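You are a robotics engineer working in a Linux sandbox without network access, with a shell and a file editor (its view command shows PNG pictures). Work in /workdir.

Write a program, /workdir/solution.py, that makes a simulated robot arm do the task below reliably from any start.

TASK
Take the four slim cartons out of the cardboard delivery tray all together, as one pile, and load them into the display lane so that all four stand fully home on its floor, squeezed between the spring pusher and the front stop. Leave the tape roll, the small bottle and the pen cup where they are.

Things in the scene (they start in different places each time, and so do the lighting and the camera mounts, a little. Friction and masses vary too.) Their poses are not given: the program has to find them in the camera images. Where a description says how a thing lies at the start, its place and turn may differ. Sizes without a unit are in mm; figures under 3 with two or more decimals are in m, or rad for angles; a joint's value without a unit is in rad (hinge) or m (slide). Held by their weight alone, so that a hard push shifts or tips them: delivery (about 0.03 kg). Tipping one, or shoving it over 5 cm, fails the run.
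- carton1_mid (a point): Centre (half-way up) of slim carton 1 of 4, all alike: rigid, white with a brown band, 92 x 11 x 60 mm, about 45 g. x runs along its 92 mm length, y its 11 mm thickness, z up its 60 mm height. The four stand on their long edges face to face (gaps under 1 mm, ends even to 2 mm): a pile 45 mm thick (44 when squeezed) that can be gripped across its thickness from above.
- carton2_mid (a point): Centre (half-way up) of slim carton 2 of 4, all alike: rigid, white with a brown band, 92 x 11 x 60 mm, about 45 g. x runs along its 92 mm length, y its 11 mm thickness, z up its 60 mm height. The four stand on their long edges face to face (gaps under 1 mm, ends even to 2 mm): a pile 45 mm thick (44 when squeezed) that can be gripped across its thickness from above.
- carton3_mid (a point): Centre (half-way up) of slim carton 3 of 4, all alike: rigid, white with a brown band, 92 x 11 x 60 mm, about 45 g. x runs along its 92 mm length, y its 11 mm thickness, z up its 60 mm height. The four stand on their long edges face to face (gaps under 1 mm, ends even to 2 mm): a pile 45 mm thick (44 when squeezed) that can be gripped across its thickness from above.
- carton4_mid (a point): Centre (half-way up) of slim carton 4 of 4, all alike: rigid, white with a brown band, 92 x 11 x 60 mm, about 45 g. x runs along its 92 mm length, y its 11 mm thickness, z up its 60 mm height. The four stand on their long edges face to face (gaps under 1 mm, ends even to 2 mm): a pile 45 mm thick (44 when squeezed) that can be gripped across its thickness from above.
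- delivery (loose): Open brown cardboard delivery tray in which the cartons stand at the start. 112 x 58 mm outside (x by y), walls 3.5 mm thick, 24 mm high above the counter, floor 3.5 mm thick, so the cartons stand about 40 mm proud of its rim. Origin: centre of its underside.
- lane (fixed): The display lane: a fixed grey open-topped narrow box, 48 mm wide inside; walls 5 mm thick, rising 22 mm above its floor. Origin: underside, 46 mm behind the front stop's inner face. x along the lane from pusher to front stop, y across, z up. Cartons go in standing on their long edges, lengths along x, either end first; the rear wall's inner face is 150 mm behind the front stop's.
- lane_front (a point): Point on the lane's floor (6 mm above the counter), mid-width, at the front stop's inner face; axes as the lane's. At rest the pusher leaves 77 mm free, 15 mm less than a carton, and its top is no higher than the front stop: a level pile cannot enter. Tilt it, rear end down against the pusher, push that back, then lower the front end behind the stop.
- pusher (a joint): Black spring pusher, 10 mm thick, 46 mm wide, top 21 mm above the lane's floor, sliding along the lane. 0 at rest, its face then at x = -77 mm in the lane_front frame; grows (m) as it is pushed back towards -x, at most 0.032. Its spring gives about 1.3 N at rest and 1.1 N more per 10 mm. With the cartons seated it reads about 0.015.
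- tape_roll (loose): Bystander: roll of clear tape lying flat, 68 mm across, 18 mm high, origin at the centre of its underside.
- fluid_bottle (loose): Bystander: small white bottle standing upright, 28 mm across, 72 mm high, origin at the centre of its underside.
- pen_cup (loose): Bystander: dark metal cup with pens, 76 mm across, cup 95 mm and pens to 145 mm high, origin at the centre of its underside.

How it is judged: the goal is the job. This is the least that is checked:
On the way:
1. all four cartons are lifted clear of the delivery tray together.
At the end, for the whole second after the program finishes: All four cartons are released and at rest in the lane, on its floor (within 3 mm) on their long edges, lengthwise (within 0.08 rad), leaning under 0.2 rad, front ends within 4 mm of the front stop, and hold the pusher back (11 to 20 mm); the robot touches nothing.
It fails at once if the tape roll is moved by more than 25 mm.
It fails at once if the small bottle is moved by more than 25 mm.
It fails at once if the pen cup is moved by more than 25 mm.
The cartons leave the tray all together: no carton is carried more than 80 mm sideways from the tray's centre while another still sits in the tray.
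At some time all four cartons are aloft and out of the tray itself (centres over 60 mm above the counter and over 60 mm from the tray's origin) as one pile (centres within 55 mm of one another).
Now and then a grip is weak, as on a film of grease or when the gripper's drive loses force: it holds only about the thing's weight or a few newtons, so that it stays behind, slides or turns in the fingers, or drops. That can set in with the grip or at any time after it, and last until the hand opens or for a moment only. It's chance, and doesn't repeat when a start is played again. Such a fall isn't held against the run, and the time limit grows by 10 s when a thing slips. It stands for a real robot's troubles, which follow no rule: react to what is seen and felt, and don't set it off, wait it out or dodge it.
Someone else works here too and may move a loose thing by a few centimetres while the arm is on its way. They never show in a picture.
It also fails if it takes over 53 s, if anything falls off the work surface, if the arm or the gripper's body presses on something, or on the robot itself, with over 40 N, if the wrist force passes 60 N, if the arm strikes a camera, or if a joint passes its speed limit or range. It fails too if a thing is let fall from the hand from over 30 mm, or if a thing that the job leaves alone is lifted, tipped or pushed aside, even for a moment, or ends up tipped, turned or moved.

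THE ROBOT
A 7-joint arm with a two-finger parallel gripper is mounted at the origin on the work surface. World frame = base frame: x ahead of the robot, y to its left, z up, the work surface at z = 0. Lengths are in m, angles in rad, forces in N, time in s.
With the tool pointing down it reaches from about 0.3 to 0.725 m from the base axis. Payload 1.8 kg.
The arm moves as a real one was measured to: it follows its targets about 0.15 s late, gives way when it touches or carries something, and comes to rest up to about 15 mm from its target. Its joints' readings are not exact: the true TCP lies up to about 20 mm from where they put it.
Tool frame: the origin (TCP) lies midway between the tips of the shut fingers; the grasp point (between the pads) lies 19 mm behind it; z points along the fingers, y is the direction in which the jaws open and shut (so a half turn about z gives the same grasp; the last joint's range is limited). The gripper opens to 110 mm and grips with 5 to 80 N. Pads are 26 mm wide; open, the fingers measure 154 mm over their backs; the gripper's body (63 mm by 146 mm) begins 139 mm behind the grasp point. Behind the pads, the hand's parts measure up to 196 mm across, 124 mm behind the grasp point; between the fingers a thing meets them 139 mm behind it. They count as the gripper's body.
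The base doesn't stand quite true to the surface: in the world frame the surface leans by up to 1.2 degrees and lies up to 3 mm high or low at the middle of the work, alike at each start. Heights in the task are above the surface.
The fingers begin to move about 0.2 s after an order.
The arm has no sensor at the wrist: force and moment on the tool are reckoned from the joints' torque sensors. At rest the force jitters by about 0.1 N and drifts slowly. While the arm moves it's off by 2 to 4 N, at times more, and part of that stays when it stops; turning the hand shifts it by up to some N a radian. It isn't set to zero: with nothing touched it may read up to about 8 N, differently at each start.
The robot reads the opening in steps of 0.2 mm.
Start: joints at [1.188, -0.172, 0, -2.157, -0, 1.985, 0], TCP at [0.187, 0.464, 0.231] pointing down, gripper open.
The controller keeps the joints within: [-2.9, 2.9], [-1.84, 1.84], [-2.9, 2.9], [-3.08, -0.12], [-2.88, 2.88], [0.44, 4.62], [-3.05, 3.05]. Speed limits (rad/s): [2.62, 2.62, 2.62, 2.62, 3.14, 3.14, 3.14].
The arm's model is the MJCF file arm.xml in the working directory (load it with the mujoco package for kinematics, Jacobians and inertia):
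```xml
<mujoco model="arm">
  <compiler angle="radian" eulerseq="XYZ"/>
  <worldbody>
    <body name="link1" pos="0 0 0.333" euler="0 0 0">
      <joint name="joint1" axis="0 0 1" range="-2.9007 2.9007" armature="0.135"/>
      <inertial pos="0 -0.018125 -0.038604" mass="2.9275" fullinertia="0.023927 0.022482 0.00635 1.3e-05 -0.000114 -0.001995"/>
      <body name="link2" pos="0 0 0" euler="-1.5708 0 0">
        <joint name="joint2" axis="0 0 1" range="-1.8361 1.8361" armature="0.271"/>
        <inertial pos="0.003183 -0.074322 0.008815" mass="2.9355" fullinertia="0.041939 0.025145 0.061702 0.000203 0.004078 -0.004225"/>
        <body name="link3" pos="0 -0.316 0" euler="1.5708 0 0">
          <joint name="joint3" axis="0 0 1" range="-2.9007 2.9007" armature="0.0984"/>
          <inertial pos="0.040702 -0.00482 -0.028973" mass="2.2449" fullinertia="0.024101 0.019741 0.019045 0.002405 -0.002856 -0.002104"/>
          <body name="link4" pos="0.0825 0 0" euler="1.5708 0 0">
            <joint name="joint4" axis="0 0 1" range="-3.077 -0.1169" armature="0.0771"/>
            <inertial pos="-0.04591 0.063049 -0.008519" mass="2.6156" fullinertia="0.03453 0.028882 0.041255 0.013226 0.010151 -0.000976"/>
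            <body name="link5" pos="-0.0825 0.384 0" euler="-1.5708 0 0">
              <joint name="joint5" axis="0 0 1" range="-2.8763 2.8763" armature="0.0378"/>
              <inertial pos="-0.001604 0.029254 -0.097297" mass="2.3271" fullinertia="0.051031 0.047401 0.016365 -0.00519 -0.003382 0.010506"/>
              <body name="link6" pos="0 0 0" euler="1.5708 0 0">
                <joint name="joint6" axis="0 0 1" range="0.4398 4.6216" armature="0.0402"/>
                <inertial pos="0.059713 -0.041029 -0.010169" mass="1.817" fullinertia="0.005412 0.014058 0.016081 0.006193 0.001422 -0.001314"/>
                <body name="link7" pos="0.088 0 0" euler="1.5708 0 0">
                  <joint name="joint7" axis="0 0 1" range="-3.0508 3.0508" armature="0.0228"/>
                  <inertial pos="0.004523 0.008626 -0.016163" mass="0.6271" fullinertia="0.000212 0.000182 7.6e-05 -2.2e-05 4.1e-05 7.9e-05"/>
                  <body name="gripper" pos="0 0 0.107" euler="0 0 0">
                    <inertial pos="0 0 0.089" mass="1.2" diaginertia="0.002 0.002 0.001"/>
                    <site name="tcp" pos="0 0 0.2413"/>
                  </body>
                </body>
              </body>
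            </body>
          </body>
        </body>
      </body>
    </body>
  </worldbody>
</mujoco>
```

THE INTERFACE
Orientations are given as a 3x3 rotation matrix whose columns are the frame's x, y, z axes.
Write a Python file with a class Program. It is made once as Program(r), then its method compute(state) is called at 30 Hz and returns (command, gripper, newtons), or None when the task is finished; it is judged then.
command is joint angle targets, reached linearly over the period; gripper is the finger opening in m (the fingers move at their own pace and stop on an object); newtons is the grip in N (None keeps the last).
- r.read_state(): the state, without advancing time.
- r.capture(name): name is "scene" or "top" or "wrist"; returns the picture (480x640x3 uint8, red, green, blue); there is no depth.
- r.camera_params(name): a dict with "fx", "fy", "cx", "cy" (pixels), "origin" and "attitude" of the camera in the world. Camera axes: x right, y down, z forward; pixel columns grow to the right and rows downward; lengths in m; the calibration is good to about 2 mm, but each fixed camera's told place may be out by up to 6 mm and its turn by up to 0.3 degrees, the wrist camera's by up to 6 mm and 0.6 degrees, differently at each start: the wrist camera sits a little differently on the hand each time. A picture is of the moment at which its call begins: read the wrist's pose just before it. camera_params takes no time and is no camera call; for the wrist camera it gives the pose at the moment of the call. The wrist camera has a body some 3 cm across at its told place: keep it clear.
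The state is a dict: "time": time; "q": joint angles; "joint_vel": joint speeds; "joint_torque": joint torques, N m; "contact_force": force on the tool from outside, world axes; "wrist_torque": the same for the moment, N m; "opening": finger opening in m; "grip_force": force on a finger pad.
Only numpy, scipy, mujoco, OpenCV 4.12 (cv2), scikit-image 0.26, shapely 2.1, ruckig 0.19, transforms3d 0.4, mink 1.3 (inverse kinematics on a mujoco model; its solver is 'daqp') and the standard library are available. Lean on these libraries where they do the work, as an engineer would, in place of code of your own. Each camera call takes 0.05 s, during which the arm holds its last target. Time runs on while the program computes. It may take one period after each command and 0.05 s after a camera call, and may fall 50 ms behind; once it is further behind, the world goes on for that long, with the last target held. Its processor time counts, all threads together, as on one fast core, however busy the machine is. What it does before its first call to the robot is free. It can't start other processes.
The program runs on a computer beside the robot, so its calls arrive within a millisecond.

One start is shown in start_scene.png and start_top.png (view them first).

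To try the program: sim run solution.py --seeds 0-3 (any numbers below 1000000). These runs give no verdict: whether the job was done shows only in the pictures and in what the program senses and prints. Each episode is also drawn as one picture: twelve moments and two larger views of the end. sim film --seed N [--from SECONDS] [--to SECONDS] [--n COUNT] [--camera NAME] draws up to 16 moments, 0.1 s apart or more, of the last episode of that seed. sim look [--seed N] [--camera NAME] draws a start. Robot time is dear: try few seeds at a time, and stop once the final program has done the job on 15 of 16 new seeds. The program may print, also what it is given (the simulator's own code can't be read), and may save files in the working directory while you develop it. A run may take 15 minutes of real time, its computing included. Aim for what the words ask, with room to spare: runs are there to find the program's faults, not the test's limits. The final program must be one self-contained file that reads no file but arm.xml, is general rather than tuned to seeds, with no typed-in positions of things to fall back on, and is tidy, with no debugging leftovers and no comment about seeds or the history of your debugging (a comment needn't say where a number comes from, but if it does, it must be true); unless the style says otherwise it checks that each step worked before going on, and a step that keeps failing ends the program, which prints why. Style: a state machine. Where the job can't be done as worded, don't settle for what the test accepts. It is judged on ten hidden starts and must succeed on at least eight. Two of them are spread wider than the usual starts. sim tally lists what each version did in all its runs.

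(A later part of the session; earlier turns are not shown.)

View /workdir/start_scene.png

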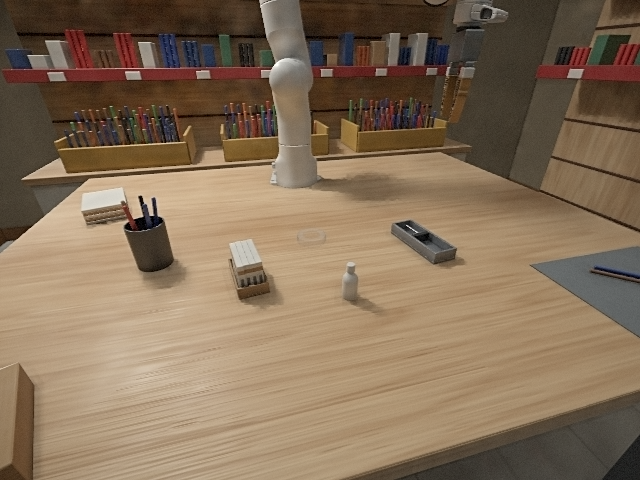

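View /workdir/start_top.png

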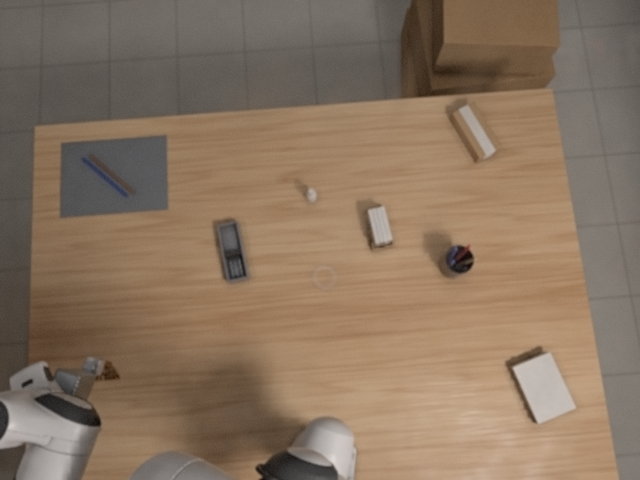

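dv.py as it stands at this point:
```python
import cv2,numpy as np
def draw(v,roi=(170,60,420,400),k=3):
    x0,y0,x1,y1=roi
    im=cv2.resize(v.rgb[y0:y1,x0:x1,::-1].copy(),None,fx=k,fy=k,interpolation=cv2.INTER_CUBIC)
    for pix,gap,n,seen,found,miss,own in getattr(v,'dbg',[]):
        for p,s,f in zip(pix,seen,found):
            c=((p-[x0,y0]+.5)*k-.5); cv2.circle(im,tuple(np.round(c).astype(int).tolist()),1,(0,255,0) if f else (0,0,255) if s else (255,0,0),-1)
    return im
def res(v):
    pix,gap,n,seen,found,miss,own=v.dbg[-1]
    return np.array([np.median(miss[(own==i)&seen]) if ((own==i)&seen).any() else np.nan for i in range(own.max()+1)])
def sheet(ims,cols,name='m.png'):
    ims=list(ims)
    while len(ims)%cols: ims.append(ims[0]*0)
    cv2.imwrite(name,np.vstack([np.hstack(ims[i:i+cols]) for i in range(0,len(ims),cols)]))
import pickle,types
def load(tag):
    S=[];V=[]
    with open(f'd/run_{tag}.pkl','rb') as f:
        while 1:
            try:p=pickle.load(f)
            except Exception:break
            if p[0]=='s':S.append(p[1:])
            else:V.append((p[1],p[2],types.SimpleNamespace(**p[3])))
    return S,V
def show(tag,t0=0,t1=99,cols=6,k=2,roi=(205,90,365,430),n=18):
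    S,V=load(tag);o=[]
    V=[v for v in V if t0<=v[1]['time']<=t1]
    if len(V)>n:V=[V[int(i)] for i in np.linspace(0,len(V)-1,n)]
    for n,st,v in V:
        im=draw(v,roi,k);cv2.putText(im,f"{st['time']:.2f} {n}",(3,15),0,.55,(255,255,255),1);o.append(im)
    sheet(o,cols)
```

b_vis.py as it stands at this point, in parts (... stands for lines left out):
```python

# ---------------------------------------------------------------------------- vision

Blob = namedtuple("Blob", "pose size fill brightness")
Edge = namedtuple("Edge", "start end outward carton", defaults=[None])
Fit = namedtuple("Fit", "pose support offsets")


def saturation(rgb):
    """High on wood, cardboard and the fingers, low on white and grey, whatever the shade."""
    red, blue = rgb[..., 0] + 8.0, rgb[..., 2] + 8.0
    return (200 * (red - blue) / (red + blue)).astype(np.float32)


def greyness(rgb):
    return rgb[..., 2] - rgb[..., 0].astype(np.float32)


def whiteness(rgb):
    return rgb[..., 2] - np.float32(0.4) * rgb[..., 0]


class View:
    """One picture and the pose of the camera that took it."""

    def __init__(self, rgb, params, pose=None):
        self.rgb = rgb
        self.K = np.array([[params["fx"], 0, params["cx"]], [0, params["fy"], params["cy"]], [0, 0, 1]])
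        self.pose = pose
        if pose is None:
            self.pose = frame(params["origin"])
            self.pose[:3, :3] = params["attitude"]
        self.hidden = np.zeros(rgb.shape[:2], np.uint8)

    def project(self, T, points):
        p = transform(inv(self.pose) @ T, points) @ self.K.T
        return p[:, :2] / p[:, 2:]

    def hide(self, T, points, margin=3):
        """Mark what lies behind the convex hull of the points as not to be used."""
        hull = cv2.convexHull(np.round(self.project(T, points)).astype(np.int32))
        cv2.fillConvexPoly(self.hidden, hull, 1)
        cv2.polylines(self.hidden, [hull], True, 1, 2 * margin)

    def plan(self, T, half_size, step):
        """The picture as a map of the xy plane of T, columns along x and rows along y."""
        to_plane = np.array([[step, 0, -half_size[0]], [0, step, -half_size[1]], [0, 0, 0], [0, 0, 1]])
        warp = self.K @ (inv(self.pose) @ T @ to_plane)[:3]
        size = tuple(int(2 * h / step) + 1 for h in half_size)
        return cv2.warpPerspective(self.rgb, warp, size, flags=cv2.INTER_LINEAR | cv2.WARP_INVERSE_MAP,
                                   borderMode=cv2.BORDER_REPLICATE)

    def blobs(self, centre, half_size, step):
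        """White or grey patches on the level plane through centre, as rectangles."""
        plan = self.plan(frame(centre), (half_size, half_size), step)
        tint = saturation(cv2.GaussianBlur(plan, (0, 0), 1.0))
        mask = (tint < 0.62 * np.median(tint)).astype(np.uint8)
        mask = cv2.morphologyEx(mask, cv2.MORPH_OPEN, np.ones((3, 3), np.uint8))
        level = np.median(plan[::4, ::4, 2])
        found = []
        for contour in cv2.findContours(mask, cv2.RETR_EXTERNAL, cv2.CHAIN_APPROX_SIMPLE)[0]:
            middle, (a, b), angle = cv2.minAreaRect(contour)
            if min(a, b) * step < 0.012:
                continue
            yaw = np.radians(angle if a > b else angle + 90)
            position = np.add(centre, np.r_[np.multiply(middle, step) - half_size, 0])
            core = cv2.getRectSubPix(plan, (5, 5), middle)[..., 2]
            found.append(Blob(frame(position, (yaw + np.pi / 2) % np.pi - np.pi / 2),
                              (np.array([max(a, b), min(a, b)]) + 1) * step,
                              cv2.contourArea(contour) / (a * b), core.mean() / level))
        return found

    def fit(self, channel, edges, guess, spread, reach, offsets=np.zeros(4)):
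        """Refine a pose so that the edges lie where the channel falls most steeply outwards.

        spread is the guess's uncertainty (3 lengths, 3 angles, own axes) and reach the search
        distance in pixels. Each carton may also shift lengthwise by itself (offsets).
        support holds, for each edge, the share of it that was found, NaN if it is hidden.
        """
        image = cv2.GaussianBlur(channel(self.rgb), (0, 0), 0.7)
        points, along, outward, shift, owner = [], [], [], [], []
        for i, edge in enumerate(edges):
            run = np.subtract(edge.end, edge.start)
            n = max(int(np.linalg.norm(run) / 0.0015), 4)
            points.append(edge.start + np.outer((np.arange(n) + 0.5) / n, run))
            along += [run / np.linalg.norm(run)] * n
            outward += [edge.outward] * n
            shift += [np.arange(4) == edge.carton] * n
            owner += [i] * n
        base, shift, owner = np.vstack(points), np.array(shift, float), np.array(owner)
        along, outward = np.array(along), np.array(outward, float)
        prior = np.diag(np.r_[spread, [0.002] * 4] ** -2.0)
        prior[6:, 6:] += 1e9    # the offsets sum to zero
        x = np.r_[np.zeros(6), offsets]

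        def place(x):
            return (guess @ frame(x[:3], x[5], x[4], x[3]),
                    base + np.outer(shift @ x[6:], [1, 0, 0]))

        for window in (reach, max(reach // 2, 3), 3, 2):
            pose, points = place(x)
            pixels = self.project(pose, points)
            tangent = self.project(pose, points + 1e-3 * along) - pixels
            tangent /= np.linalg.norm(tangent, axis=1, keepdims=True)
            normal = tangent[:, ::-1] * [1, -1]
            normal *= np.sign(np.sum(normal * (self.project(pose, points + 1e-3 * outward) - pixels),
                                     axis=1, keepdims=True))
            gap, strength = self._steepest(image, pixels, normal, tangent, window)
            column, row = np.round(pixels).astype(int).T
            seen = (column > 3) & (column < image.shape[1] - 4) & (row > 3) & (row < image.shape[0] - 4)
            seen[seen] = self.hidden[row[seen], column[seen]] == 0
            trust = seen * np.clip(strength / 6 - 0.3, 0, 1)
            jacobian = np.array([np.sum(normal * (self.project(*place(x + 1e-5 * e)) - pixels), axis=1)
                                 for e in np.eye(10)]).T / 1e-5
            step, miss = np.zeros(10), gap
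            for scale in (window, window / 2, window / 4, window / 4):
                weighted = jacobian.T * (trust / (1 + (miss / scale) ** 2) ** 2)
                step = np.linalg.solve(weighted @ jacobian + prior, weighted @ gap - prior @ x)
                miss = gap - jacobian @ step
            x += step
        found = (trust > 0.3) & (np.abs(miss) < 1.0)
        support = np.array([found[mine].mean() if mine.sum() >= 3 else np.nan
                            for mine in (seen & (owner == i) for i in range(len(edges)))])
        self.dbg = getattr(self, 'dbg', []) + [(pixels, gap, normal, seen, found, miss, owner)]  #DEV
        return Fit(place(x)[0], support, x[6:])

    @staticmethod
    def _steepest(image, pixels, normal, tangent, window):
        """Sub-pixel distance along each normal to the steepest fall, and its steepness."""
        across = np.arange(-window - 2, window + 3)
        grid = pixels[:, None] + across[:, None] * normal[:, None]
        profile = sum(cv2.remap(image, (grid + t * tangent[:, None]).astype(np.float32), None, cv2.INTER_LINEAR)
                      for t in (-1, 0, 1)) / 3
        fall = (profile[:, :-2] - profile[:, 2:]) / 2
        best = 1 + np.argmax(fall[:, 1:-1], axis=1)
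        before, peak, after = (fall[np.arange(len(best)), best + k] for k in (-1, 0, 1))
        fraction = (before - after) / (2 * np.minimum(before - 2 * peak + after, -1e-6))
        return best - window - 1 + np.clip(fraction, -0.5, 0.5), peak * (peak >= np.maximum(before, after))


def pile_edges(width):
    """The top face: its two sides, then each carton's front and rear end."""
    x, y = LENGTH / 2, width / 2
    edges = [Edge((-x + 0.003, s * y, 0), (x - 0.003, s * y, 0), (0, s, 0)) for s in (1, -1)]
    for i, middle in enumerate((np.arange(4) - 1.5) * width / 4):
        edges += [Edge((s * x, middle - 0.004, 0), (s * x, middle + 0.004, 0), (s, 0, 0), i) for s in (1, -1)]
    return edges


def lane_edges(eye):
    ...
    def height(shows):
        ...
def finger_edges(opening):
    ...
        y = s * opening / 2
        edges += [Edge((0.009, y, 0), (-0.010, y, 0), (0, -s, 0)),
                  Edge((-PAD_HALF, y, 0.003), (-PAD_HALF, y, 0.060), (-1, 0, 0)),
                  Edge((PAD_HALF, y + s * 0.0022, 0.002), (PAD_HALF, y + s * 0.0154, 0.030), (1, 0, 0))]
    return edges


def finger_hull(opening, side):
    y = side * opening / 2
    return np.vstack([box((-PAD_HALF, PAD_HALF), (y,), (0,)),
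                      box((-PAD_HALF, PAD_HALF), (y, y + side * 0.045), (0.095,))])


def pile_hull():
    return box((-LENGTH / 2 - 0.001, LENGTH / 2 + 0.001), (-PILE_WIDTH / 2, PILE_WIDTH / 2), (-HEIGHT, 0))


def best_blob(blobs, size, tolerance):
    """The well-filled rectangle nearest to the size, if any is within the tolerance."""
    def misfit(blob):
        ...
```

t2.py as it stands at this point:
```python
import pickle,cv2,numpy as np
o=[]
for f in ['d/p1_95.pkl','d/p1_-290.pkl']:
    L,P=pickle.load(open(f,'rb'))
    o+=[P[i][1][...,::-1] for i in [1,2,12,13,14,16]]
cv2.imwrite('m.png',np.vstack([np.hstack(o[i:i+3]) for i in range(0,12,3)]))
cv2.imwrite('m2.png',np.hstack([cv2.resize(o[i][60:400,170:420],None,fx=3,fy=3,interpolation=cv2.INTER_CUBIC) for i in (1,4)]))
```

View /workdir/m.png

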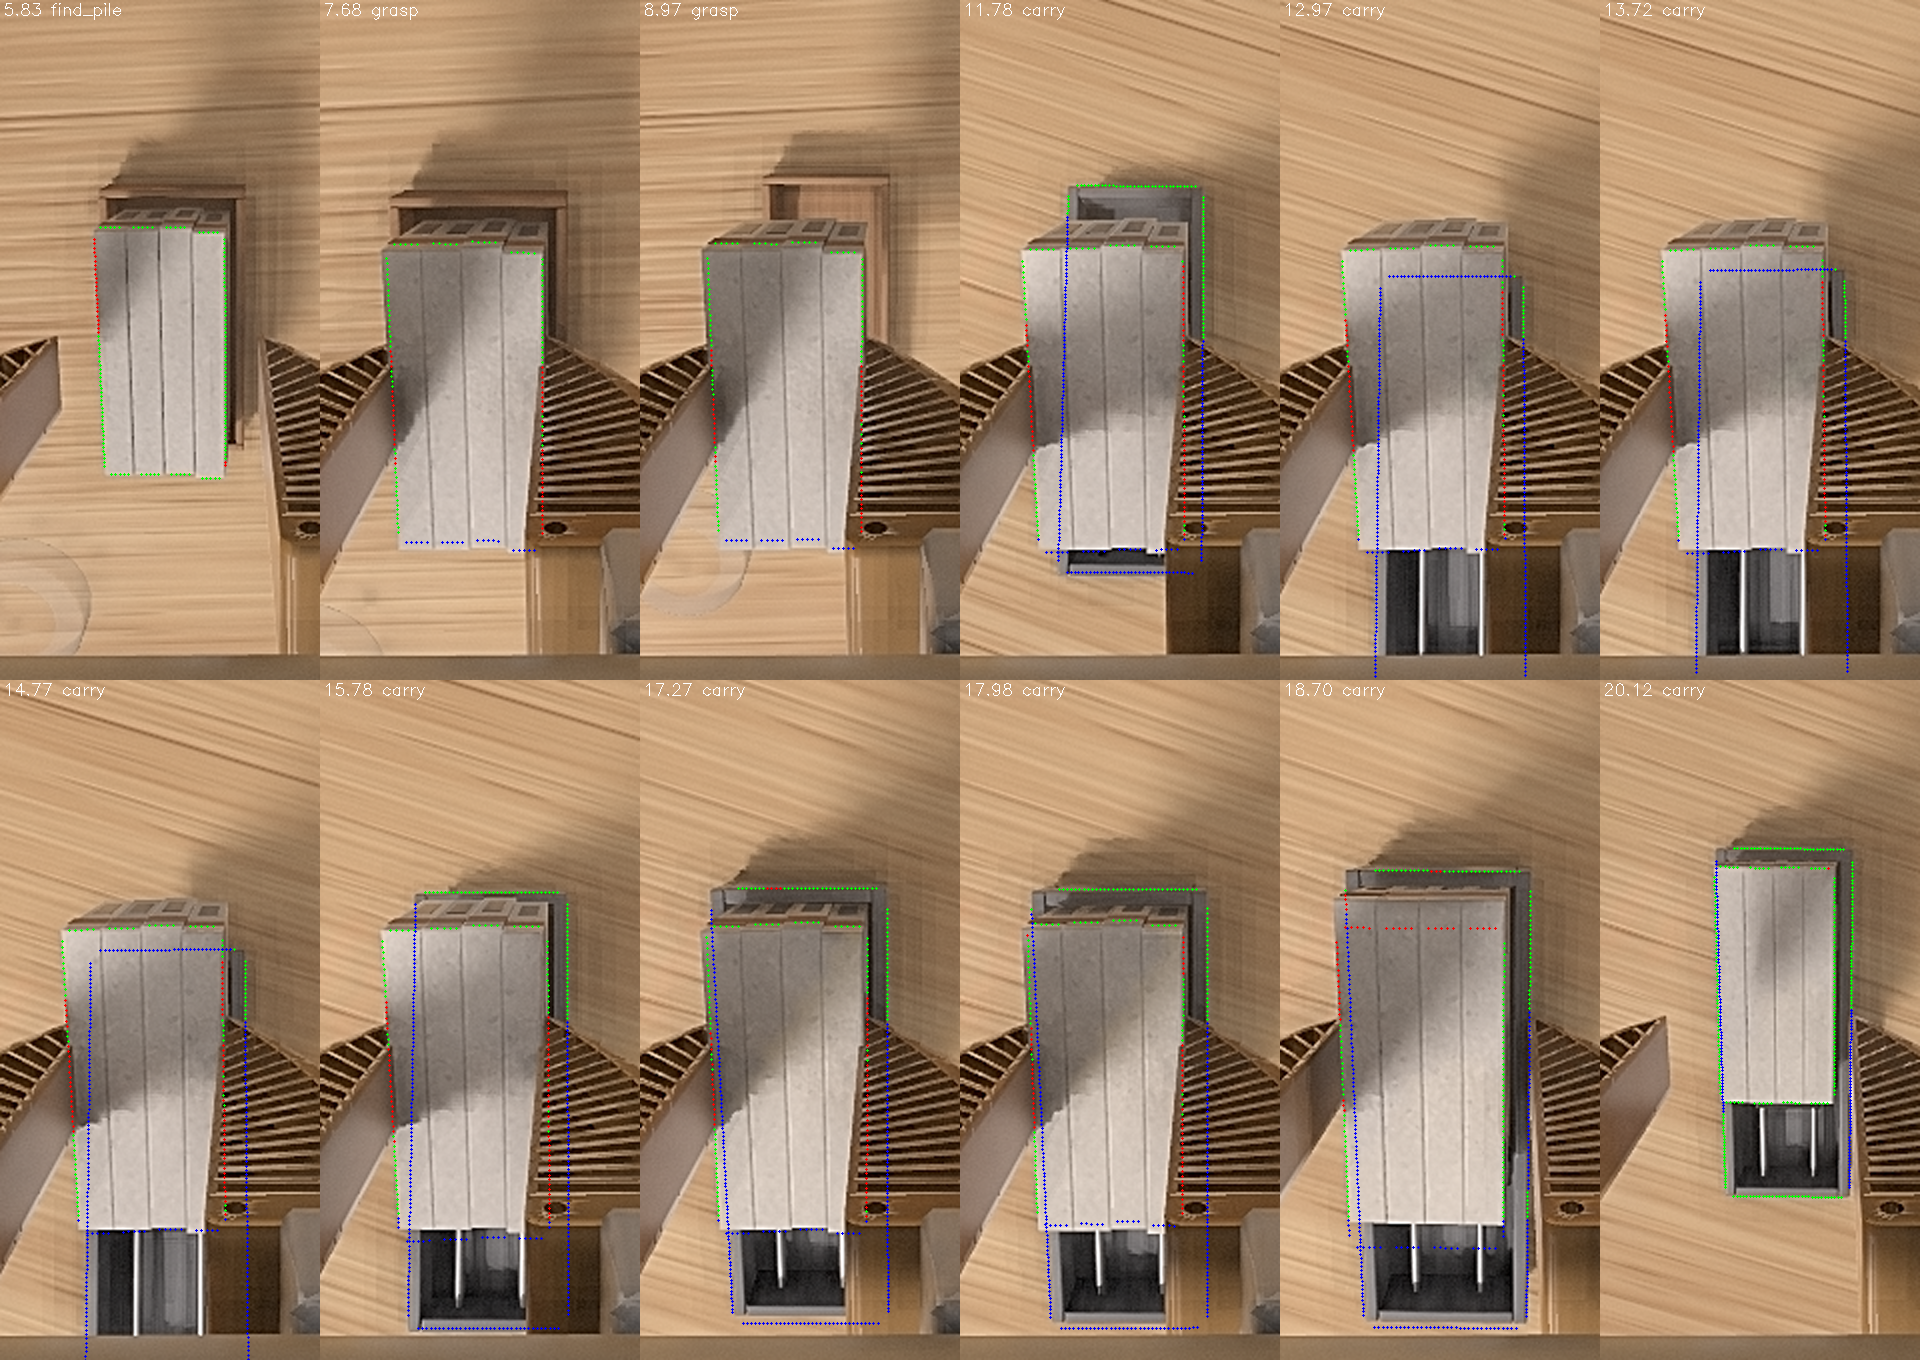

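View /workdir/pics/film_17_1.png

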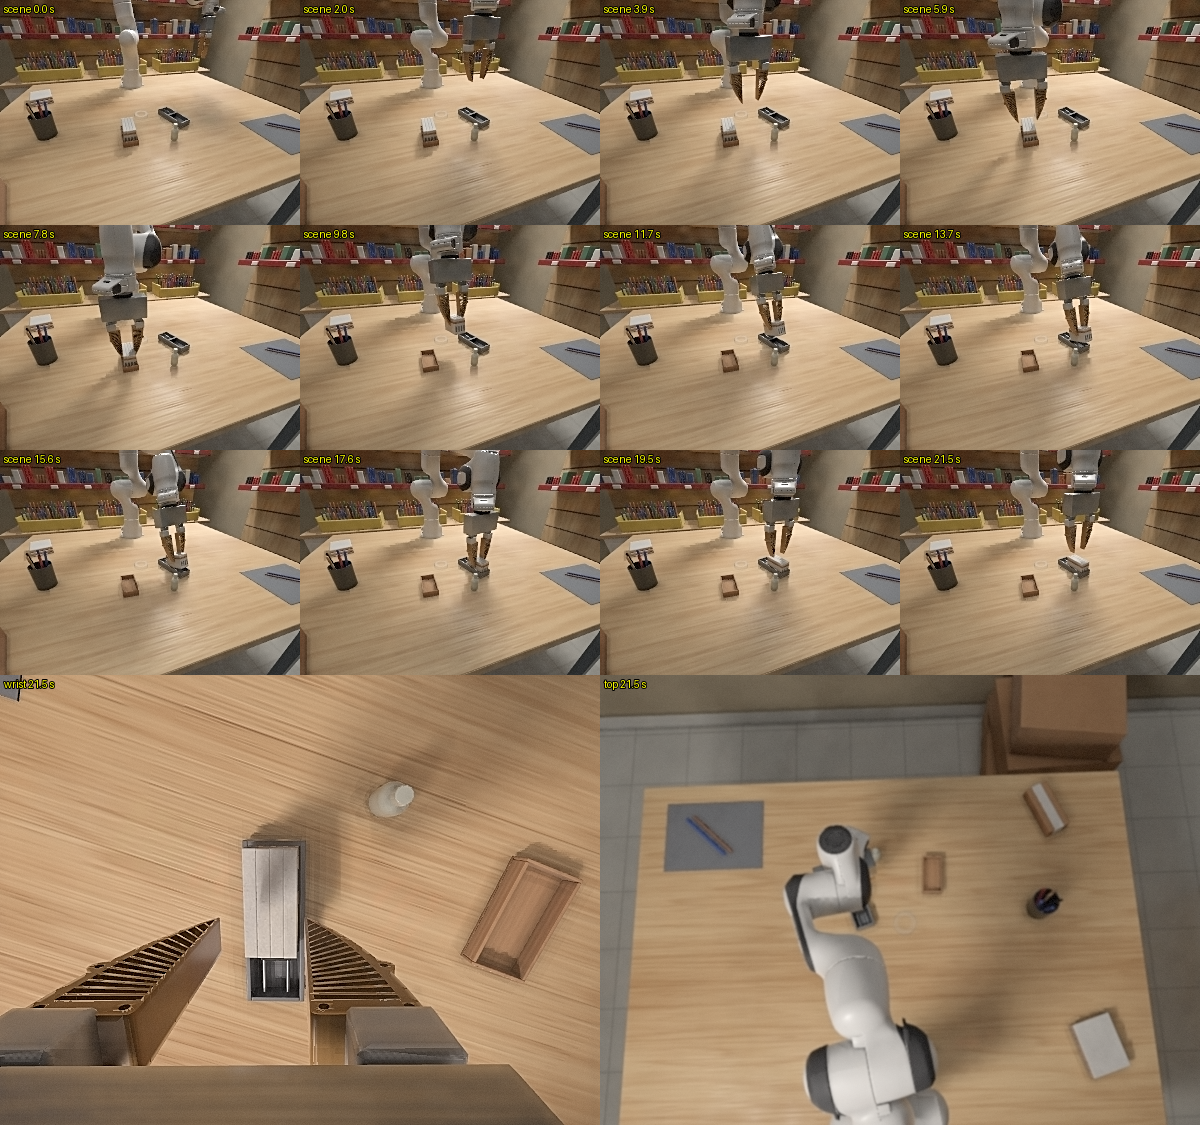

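```bash
cd /workdir; python - <<'E'
s=open('b_vis.py').read()
s=s.replace('''def greyness(rgb):
    return rgb[..., 2] - rgb[..., 0].astype(np.float32)


def whiteness(rgb):
    return rgb[..., 2] - np.float32(0.4) * rgb[..., 0]
''','''def greyness(rgb):
    """Falls from white or grey to brown."""
    return cv2.transform(rgb.astype(np.float32), np.float32([[-1, 0, 1]]))


def whiteness(rgb):
    """Two channels: one falls from white to brown, even in shade, the other from white to grey."""
    return cv2.transform(rgb.astype(np.float32), np.float32([[-0.9, 0, 1], [0, 0, 0.5]]))
''')
s=s.replace('''Edge = namedtuple("Edge", "start end outward carton", defaults=[None])''','''Edge = namedtuple("Edge", "start end outward carton seam", defaults=[None, False])''')
s=s.replace('''        """Refine a pose so that the edges lie where the channel falls most steeply outwards.
''','''        """Refine a pose so that its edges lie where the channel falls most steeply outwards
        and its seams on thin dark lines.
''')
s=s.replace('''        image = cv2.GaussianBlur(channel(self.rgb), (0, 0), 0.7)
''','''        if channel not in self.channels:
            self.channels[channel] = cv2.GaussianBlur(channel(self.rgb), (0, 0), 0.7)
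        image = self.channels[channel]
''').replace('''        self.hidden = np''','''        self.channels = {}
        self.hidden = np''')
s=s.replace('''        prior = np.diag''','''        seam = np.array([edge.seam for edge in edges])[owner]
        prior = np.diag''')
s=s.replace('self._steepest(image, pixels, normal, tangent, window)','self._search(image, pixels, normal, tangent, window, seam)')
i=s.index('    def _steepest');j=s.index('def pile_edges')
s=s[:i]+'''    def _search(image, pixels, normal, tangent, window, seam):
        """Sub-pixel distance along each normal to the strongest edge or seam, and its strength."""
        across = np.arange(-window - 3, window + 4)
        grid = pixels[:, None] + across[:, None] * normal[:, None]
        profile = np.atleast_3d(sum(
            cv2.remap(image, (grid + t * tangent[:, None]).astype(np.float32), None, cv2.INTER_LINEAR)
            for t in (-1, 0, 1)) / 3)
        response = (profile[:, 1:-3] - profile[:, 3:-1]).max(axis=2) / 2
        line = profile[seam, :, -1]
        response[seam] = line[:, :-4] + line[:, 4:] - 2 * line[:, 2:-2] - np.abs(line[:, :-4] - line[:, 4:]) / 2
        best = 1 + np.argmax(response[:, 1:-1], axis=1)
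        before, peak, after = (response[np.arange(len(best)), best + k] for k in (-1, 0, 1))
        fraction = (before - after) / (2 * np.minimum(before - 2 * peak + after, -1e-6))
        return best - window - 1 + np.clip(fraction, -0.5, 0.5), peak * (peak >= np.maximum(before, after))


'''+s[j:]
s=s.replace('''    """The top face: its two sides, then each carton's front and rear end."""''','''    """The top face: its two sides, its three seams, then each carton's front and rear end."""''')
s=s.replace('''    for i, middle in enumerate''','''    edges += [Edge((-x + 0.003, s * y / 2, 0), (x - 0.003, s * y / 2, 0), (0, 1, 0), seam=True) for s in (1, 0, -1)]
    for i, middle in enumerate''')
i=s.index('def finger_hull');j=s.index('def pile_hull')
s=s[:i]+'''def finger_hull(opening, side, above):
    """The part of a finger that is more than a given height above its tip."""
    return np.vstack([box((-PAD_HALF, PAD_HALF), side * (opening / 2 + np.array([0, z / 2])), (z,))
                      for z in (above, 0.11)])


'''+s[j:]
open('b_vis.py','w').write(s)
E
cat > t8.py <<'E'
exec(open('a_head.py').read()+open('b_vis.py').read())
from dv import *
import time
np.set_printoptions(precision=1,suppress=True,linewidth=200)
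S,V=load('614_117');o=[]
for n,st,w in V[1:]:
    v=View(w.rgb,dict(fx=w.K[0,0],fy=w.K[1,1],cx=w.K[0,2],cy=w.K[1,2]),w.pose);t=st['time']
    v.hide(w.hand,box((-0.03,0.0315),(-0.07,0.07),(0.17,)),8)
    held=7<t<18.2
    G=w.hand@frame((0,0,.03)) if held else frame((.637,-.149,.073),-.046) if t<7 else frame((.6353,.1053,.0136),.311,-.01)@frame((-.046,0,.06))
    for s in(1,-1):v.hide(w.hand,finger_hull(st['opening'],s,max(0,(inv(w.hand)@G)[2,3])),2)
    t0=time.time();F=v.fit(whiteness,pile_edges(.044 if t>7 else .045),G,[0.005, 0.002, 0.005, 0.003, 0.03, 0.01],6)
    print(round(t,1),coordinates(inv(G)@F.pose)*1e3,F.support,F.offsets*1e3,res(v)[:5],round(time.time()-t0,3));o.append(draw(v,(205,90,365,430),2))
sheet(o[1:],6)
t=np.array([s[1]['time'] for s in S])
for s in S[::3]:
    if s[1]['time']>13.5 or 6.7<s[1]['time']<8.5:print(round(s[1]['time'],2),s[1]['contact_force'],s[1]['wrist_torque'],round(s[1]['opening']*1e3,1),round(s[1]['grip_force'],1))
E
python t8.py
```

View /workdir/m.png

```text
4.8 [ 0.7 -0.2  0.1 -5.1 -7.2 -0.3] [1. 1. 1. 1. 1. 1. 1. 1. 1. 1. 1. 1. 1.] [-0.7  0.8  0.  -0.1] [-0.3  0.2  0.2  0.1  0. ] 0.01
5.8 [ 0.1  0.2  0.4 -2.7 -2.9 -0.3] [1. 1. 1. 1. 1. 1. 1. 1. 1. 1. 1. 1. 1.] [-1.1  0.5  0.4  0.1] [-0.5  0.2  0.1  0.2  0.1] 0.008
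7.7 [ 0.1  0.7  0.8  2.9 18.8 -0.3] [0.2 1.  1.  1.  1.  1.  nan 1.  1.  1.  1.  0.8 1. ] [-2.   1.   0.5  0.5] [-1.2  0.8 -0.1  0.1  0. ] 0.007
9.0 [ 0.1  0.6  1.1  2.4 14.  -0.2] [0.2 1.  1.  1.  1.  1.  nan 1.  1.  1.  1.  0.8 1. ] [-2.   1.   0.4  0.5] [-1.3  0.6 -0.1  0.1  0.1] 0.007
11.8 [-0.5  0.9 -0.4  0.8  1.6 -0.3] [0.9 0.9 1.  1.  1.  1.  nan 1.  1.  1.  1.  1.  1. ] [ 0.3  0.5 -0.3 -0.5] [-0.8  0.1  0.1  0.1 -0.1] 0.007
13.0 [-0.4  0.8 -0.3  0.3  0.8 -0.3] [0.8 0.9 1.  1.  1.  1.  nan 1.  1.  1.  1.  1.  1. ] [ 0.3  0.5 -0.3 -0.5] [-0.8  0.2  0.   0.1 -0. ] 0.007
13.7 [-0.4  0.9 -0.3  0.4  1.7 -0.3] [0.8 0.9 1.  1.  1.  1.  nan 1.  1.  1.  1.  1.  1. ] [ 0.3  0.5 -0.3 -0.5] [-0.8  0.1  0.   0.1 -0. ] 0.007
14.8 [-0.4  0.8 -0.2  0.2 -0.2 -0.3] [0.8 0.9 1.  1.  1.  1.  nan 1.  1.  1.  1.  1.  1. ] [ 0.3  0.5 -0.3 -0.6] [-0.9  0.2  0.1  0.1 -0. ] 0.007
15.8 [-0.5  0.9 -0.5  1.   1.1 -0.3] [0.9 0.8 1.  1.  1.  1.  nan 1.  1.  1.  1.  1.  1. ] [ 0.4  0.5 -0.3 -0.5] [-0.8  0.1  0.1  0.1 -0.1] 0.007
17.3 [ 0.4  0.7  0.7  5.3 15.2 -0.3] [0.2 0.9 1.  1.  1.  1.  nan 1.  1.  1.  1.  0.8 1. ] [-0.5  0.6  0.  -0.1] [-1.1  0.7 -0.1  0.1  0.1] 0.007
18.0 [ 0.7  0.6  1.1  2.8 30.5 -0.2] [0.3 1.  1.  1.  1.  1.  nan 0.2 1.  1.  1.  1.  1. ] [-0.4  0.5 -0.  -0.1] [-1.1  0.7 -0.1  0.1  0.1] 0.007
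18.7 [-1.7  1.6  1.9  0.1  6.3 -0.6] [0.6 1.  1.  1.  1.  1.  1.  1.  1.  1.  1.  0.8 1. ] [-0.1  0.  -0.   0.1] [-0.9  0.3 -0.   0.1  0.2] 0.007
20.1 [-1.2  0.9  0.1 -0.1 12.4 -0.4] [1.  0.5 1.  1.  1.  0.8 1.  1.  1.  1.  1.  1.  1. ] [-0.  -0.  -0.1  0.2] [-0.2  1.   0.1  0.1  0.1] 0.007
6.75 [-4.5 -1.8 -0.6] [-0.1  0.1 -0.3] 66.0 0.0
6.85 [-4.4 -1.6 -0.6] [-0.1  0.1 -0.2] 66.0 0.0
6.95 [-4.4 -1.6 -0.6] [-0.1  0.1 -0.2] 66.0 0.0
7.05 [-4.1 -1.8 -0.7] [-0.1  0.1 -0.2] 66.0 0.0
7.15 [-4.4 -1.8 -0.7] [-0.1  0.1 -0.3] 51.8 0.0
7.25 [-4.5 -2.5 -0. ] [-0.3  0.1 -0.3] 41.7 50.0
7.35 [-4.5 -2.4 -0.1] [-0.2  0.1 -0.3] 41.7 50.0
7.45 [-4.6 -2.4 -0.3] [-0.2  0.1 -0.3] 41.7 50.0
7.55 [-4.6 -2.5 -0.2] [-0.3  0.1 -0.3] 41.7 50.0
7.65 [-4.6 -2.4 -0.2] [-0.2  0.1 -0.3] 41.7 50.0
7.8 [-4.6 -2.5 -0.1] [-0.3  0.1 -0.3] 41.7 50.0
7.9 [-4.9 -1.9 -3. ] [-0.1  0.1 -0.3] 41.7 50.0
8.0 [-4.1 -2.4 -3.8] [-0.1  0.1 -0.3] 41.7 50.0
8.1 [-4.7 -2.2 -3.3] [-0.1  0.  -0.3] 41.7 50.0
8.2 [-4.8 -1.7 -2.6] [-0.1  0.1 -0.3] 41.7 50.0
8.3 [-5.6 -2.7 -2.1] [-0.1  0.1 -0.4] 41.7 50.0
8.4 [-5.8 -1.8 -2.5] [-0.1  0.2 -0.3] 41.7 50.0
13.55 [-4.6 -2.7 -2.1] [-0.3  0.9 -0.2] 41.7 50.0
13.65 [-4.4 -2.6 -2.1] [-0.3  0.8 -0.2] 41.7 50.0
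13.8 [-4.4 -2.7 -2.2] [-0.3  0.8 -0.2] 41.7 50.0
13.9 [-4.8 -2.3 -2. ] [-0.3  0.9 -0.2] 41.7 50.0
14.0 [-4.5 -2.8 -2.3] [-0.3  0.9 -0.2] 41.7 50.0
14.1 [-4.7 -2.7 -2.3] [-0.3  0.9 -0.2] 41.7 50.0
14.2 [-4.2 -2.5 -2.6] [-0.3  0.9 -0.2] 41.7 50.0
14.3 [-5.  -2.8 -3.3] [-0.3  1.  -0.2] 41.7 50.0
14.4 [-5.4 -2.9 -3.1] [-0.3  0.9 -0.2] 41.7 50.0
14.5 [-5.4 -2.8 -3.9] [-0.3  1.  -0.2] 41.7 50.0
14.6 [-5.1 -2.6 -3.7] [-0.3  1.  -0.2] 41.7 50.0
14.7 [-4.6 -2.5 -3.1] [-0.3  0.9 -0.2] 41.7 50.0
14.85 [-5.1 -2.4 -3.6] [-0.3  1.  -0.2] 41.7 50.0
14.95 [-4.2 -2.2 -3.3] [-0.3  0.9 -0.2] 41.7 50.0
15.05 [-4.8 -2.8 -3.8] [-0.3  0.9 -0.2] 41.7 50.0
15.15 [-3.7 -3.4 -3.6] [-0.1  0.4 -0.3] 41.7 50.0
15.25 [-2.5 -2.9 -4.5] [-0.2  0.3 -0.3] 41.7 50.0
15.35 [-2.1 -2.7 -4.2] [-0.   0.2 -0.3] 41.7 50.0
15.45 [-1.6 -2.3 -3.7] [ 0.2  0.1 -0.2] 41.7 50.0
15.55 [-2.2 -2.8 -4. ] [-0.1  0.  -0.3] 41.7 50.0
15.65 [-1.7 -2.8 -4.2] [-0.  -0.  -0.3] 41.7 50.0
15.75 [-1.8 -2.7 -4.2] [-0.  -0.  -0.3] 41.7 50.0
15.9 [-1.8 -2.8 -4.2] [ 0.   0.  -0.3] 41.7 50.0
16.0 [-2.6 -3.6 -4.1] [-0.2 -0.1 -0.3] 41.7 50.0
16.1 [-2.4 -3.7 -3.4] [-0.  -0.2 -0.3] 41.7 50.0
16.2 [-2.5 -2.2 -1.1] [ 0.2 -0.2 -0.3] 41.7 50.0
16.3 [-1.9 -1.9 -0.7] [ 0.  -0.4 -0.2] 41.7 50.0
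16.4 [-1.9 -2.9 -0.8] [ 0.1 -0.5 -0.3] 41.7 50.0
16.5 [-5.4 -3.2  5.7] [-0.   0.2 -0.1] 41.7 50.0
16.6 [-2.7 -2.5  1.1] [-0.1 -0.3 -0.2] 41.7 50.0
16.7 [-3.4 -2.8  1.1] [-0.  -0.3 -0.2] 41.7 50.0
16.8 [-2.5 -2.8  1. ] [ 0.1 -0.6 -0.2] 41.7 50.0
16.9 [-1.2 -2.7 -1.4] [-0.1 -0.7 -0.2] 41.7 50.0
17.0 [-2.9 -2.6  3.5] [-0.1  0.  -0.2] 41.7 50.0
17.1 [-2.8 -2.9  1.5] [-0.1 -0.4 -0.1] 41.7 50.0
17.2 [-2.6 -2.8  1.8] [-0.1 -0.4 -0.1] 41.7 50.0
17.35 [-2.4 -2.8  2.2] [-0.1 -0.5 -0.1] 41.7 50.0
17.45 [-3.5 -2.2  7. ] [ 0.   0.2 -0.2] 41.7 50.0
17.55 [-3.3 -1.6  6.5] [ 0.3  0.1 -0.2] 41.7 50.0
17.65 [-2.5 -1.4  6.3] [ 0.4 -0.2 -0.3] 41.7 50.0
17.75 [-2.7 -2.4  7.8] [-0.1  0.  -0.3] 41.7 50.0
17.85 [-2.9 -1.7  8.1] [ 0.1  0.1 -0.4] 41.7 50.0
17.95 [-3.  -1.7  8.1] [ 0.1  0.1 -0.4] 41.7 50.0
18.1 [-2.9 -1.7  8.1] [ 0.1  0.1 -0.4] 41.7 50.0
18.2 [-3.  -1.7  8.1] [ 0.1  0.1 -0.4] 41.7 50.0
18.3 [-3.8 -2.7  0.5] [-0.1  0.2 -0.2] 53.4 0.0
18.4 [-4.5 -3.4 -0.6] [-0.4  0.1 -0.2] 59.2 0.3
18.5 [-4.6 -3.  -1.2] [-0.1  0.2 -0.2] 59.9 0.0
18.6 [-4.6 -3.  -0.7] [-0.1  0.2 -0.2] 59.9 0.0
18.75 [-4.3 -3.1 -0.7] [-0.1  0.2 -0.2] 59.9 0.0
18.85 [-4.3 -3.3 -1.1] [-0.1  0.2 -0.2] 59.9 0.0
18.95 [-4.1 -4.  -2.1] [-0.1  0.2 -0.3] 59.9 0.0
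19.05 [-3.5 -3.7 -2.4] [-0.1  0.2 -0.3] 59.9 0.0
19.15 [-4.2 -3.4 -0.8] [-0.1  0.2 -0.3] 59.9 0.0
19.25 [-3.6 -3.1 -0.5] [-0.1  0.2 -0.2] 59.9 0.0
19.35 [-2.7 -2.8 -1.4] [-0.1  0.2 -0.2] 59.9 0.0
19.45 [-3.5 -3.8 -1.6] [-0.1  0.2 -0.3] 59.9 0.0
19.55 [-3.4 -3.5 -1.4] [-0.1  0.2 -0.3] 59.9 0.0
19.65 [-4.  -2.8 -0.1] [-0.1  0.1 -0.2] 59.9 0.0
19.75 [-4.7 -3.5 -0.3] [-0.1  0.3 -0.3] 59.9 0.0
19.85 [-4.  -3.6 -1.8] [-0.1  0.2 -0.3] 59.9 0.0
19.95 [-4.7 -3.8 -1.9] [-0.2  0.3 -0.3] 59.9 0.0
20.05 [-4.3 -3.8 -1.5] [-0.1  0.2 -0.3] 59.9 0.0
```

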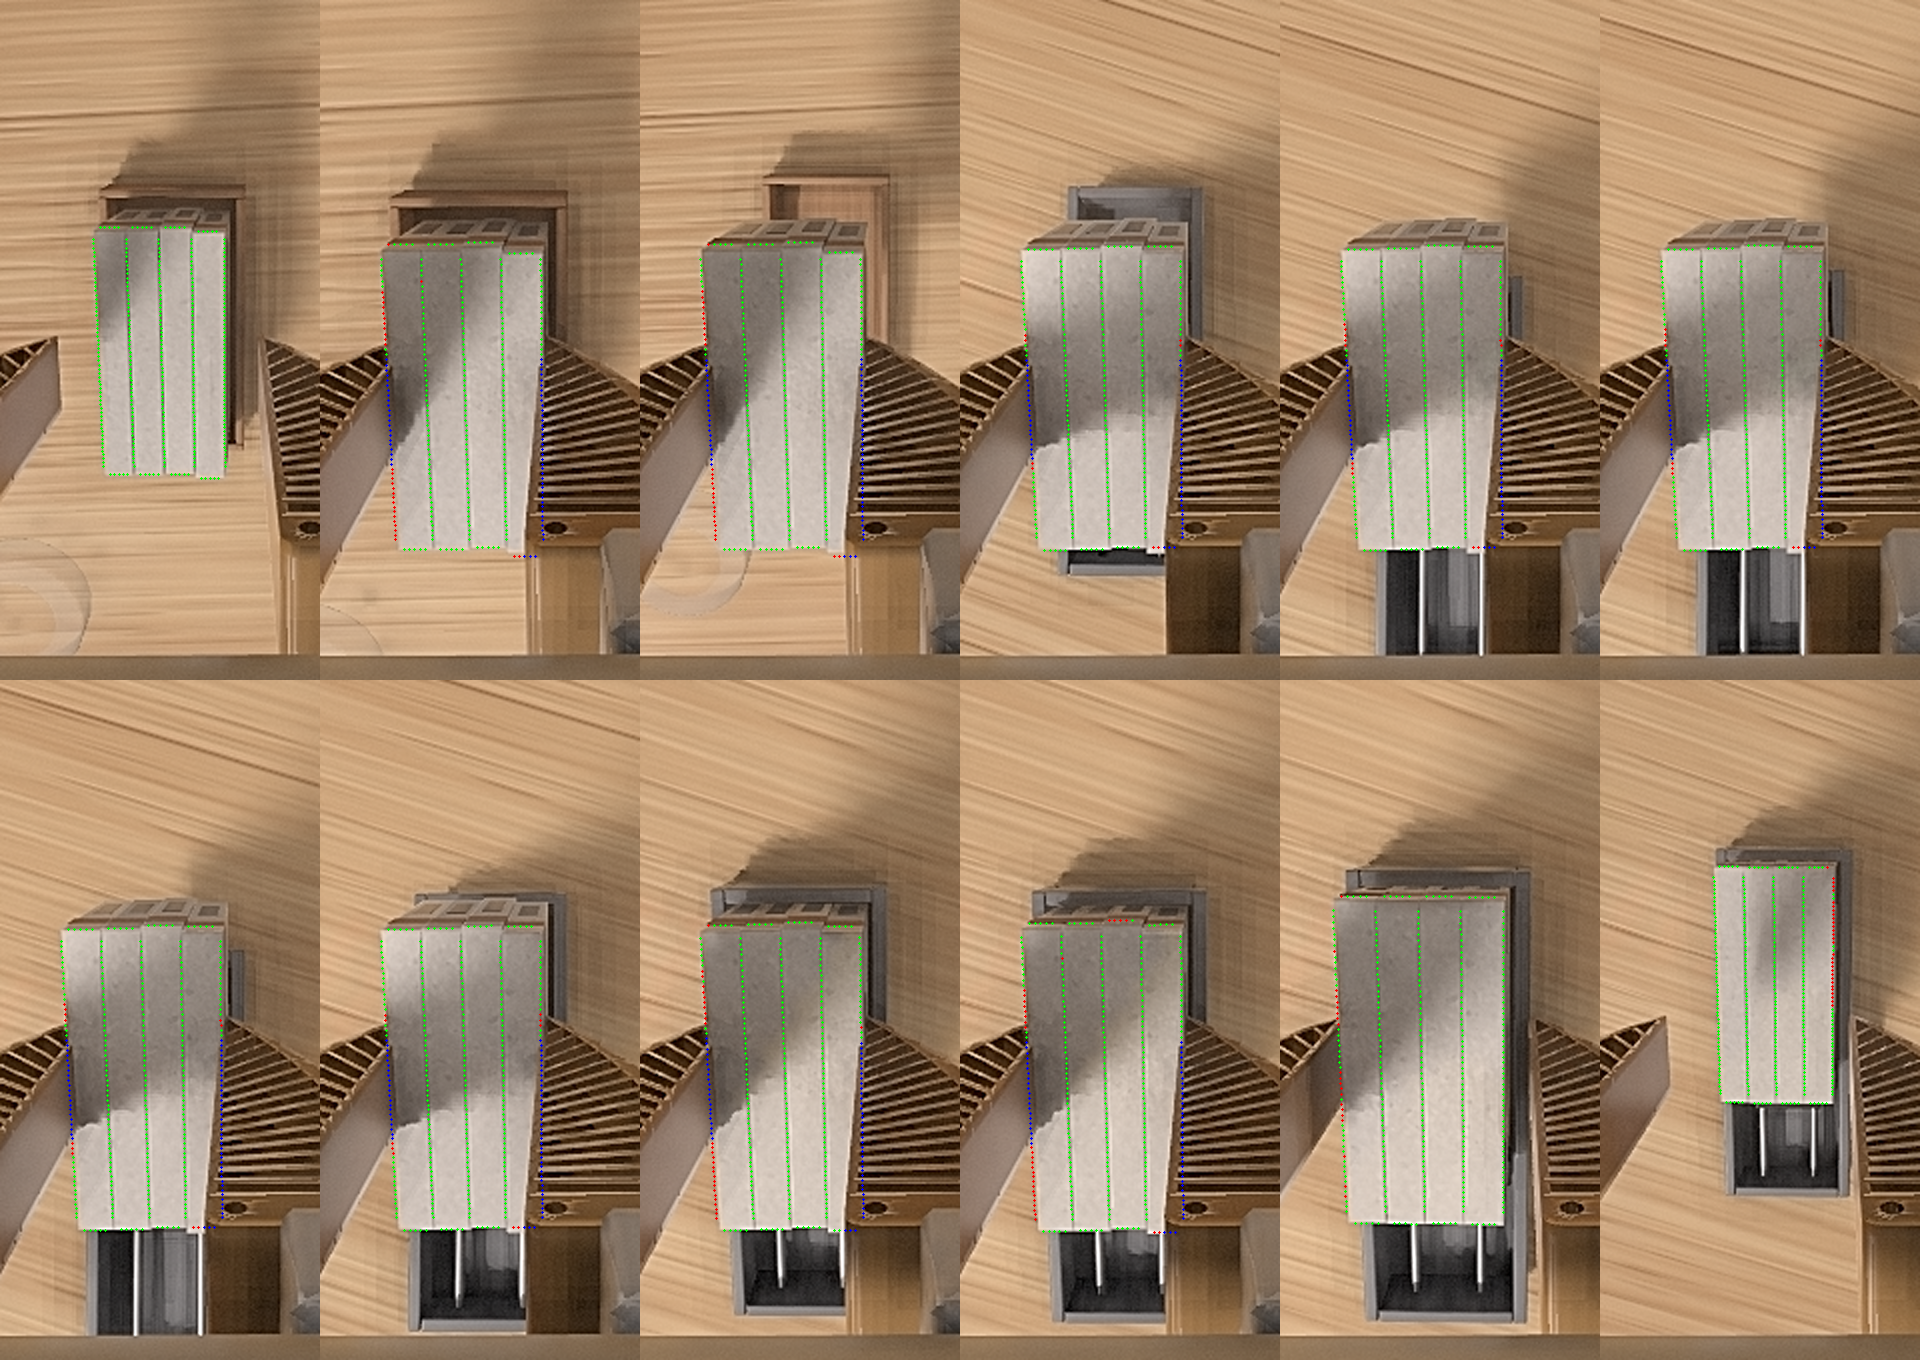

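```bash
cd /workdir; cat > t9.py <<'E'
exec(open('a_head.py').read()+open('b_vis.py').read())
from dv import *
S,V=load('614_117');o=[]
for i,y in ((1,150),(2,180),(3,190),(5,190),(10,185),(13,160)):
    c=V[i][2].rgb[y:y+40,230:340];g=np.clip(128+3*greyness(c),0,255).astype(np.uint8)
    o.append(cv2.resize(np.hstack([c[...,::-1],np.dstack([g]*3)]),None,fx=6,fy=6,interpolation=cv2.INTER_NEAREST))
L,P=pickle.load(open('d/p1_95.pkl','rb'))
n,im,c,T,st=P[1]
M=V[0][2];mount=inv(M.hand)@M.pose
v=View(im,c,T@FLIP@mount);G=frame((.637,-.149,.073),-.046)
p=v.plan(G@frame((0,.0225,-.02),roll=np.pi/2),(.066,.03),.0001)[::-1,:1320,::-1].copy()
for z in range(0,40,5): cv2.line(p,(0,100+z*10),(200,100+z*10),(0,0,255),1)
o.append(p);cv2.imwrite('m.png',np.vstack(o))
E
python t9.py
```

View /workdir/m.png

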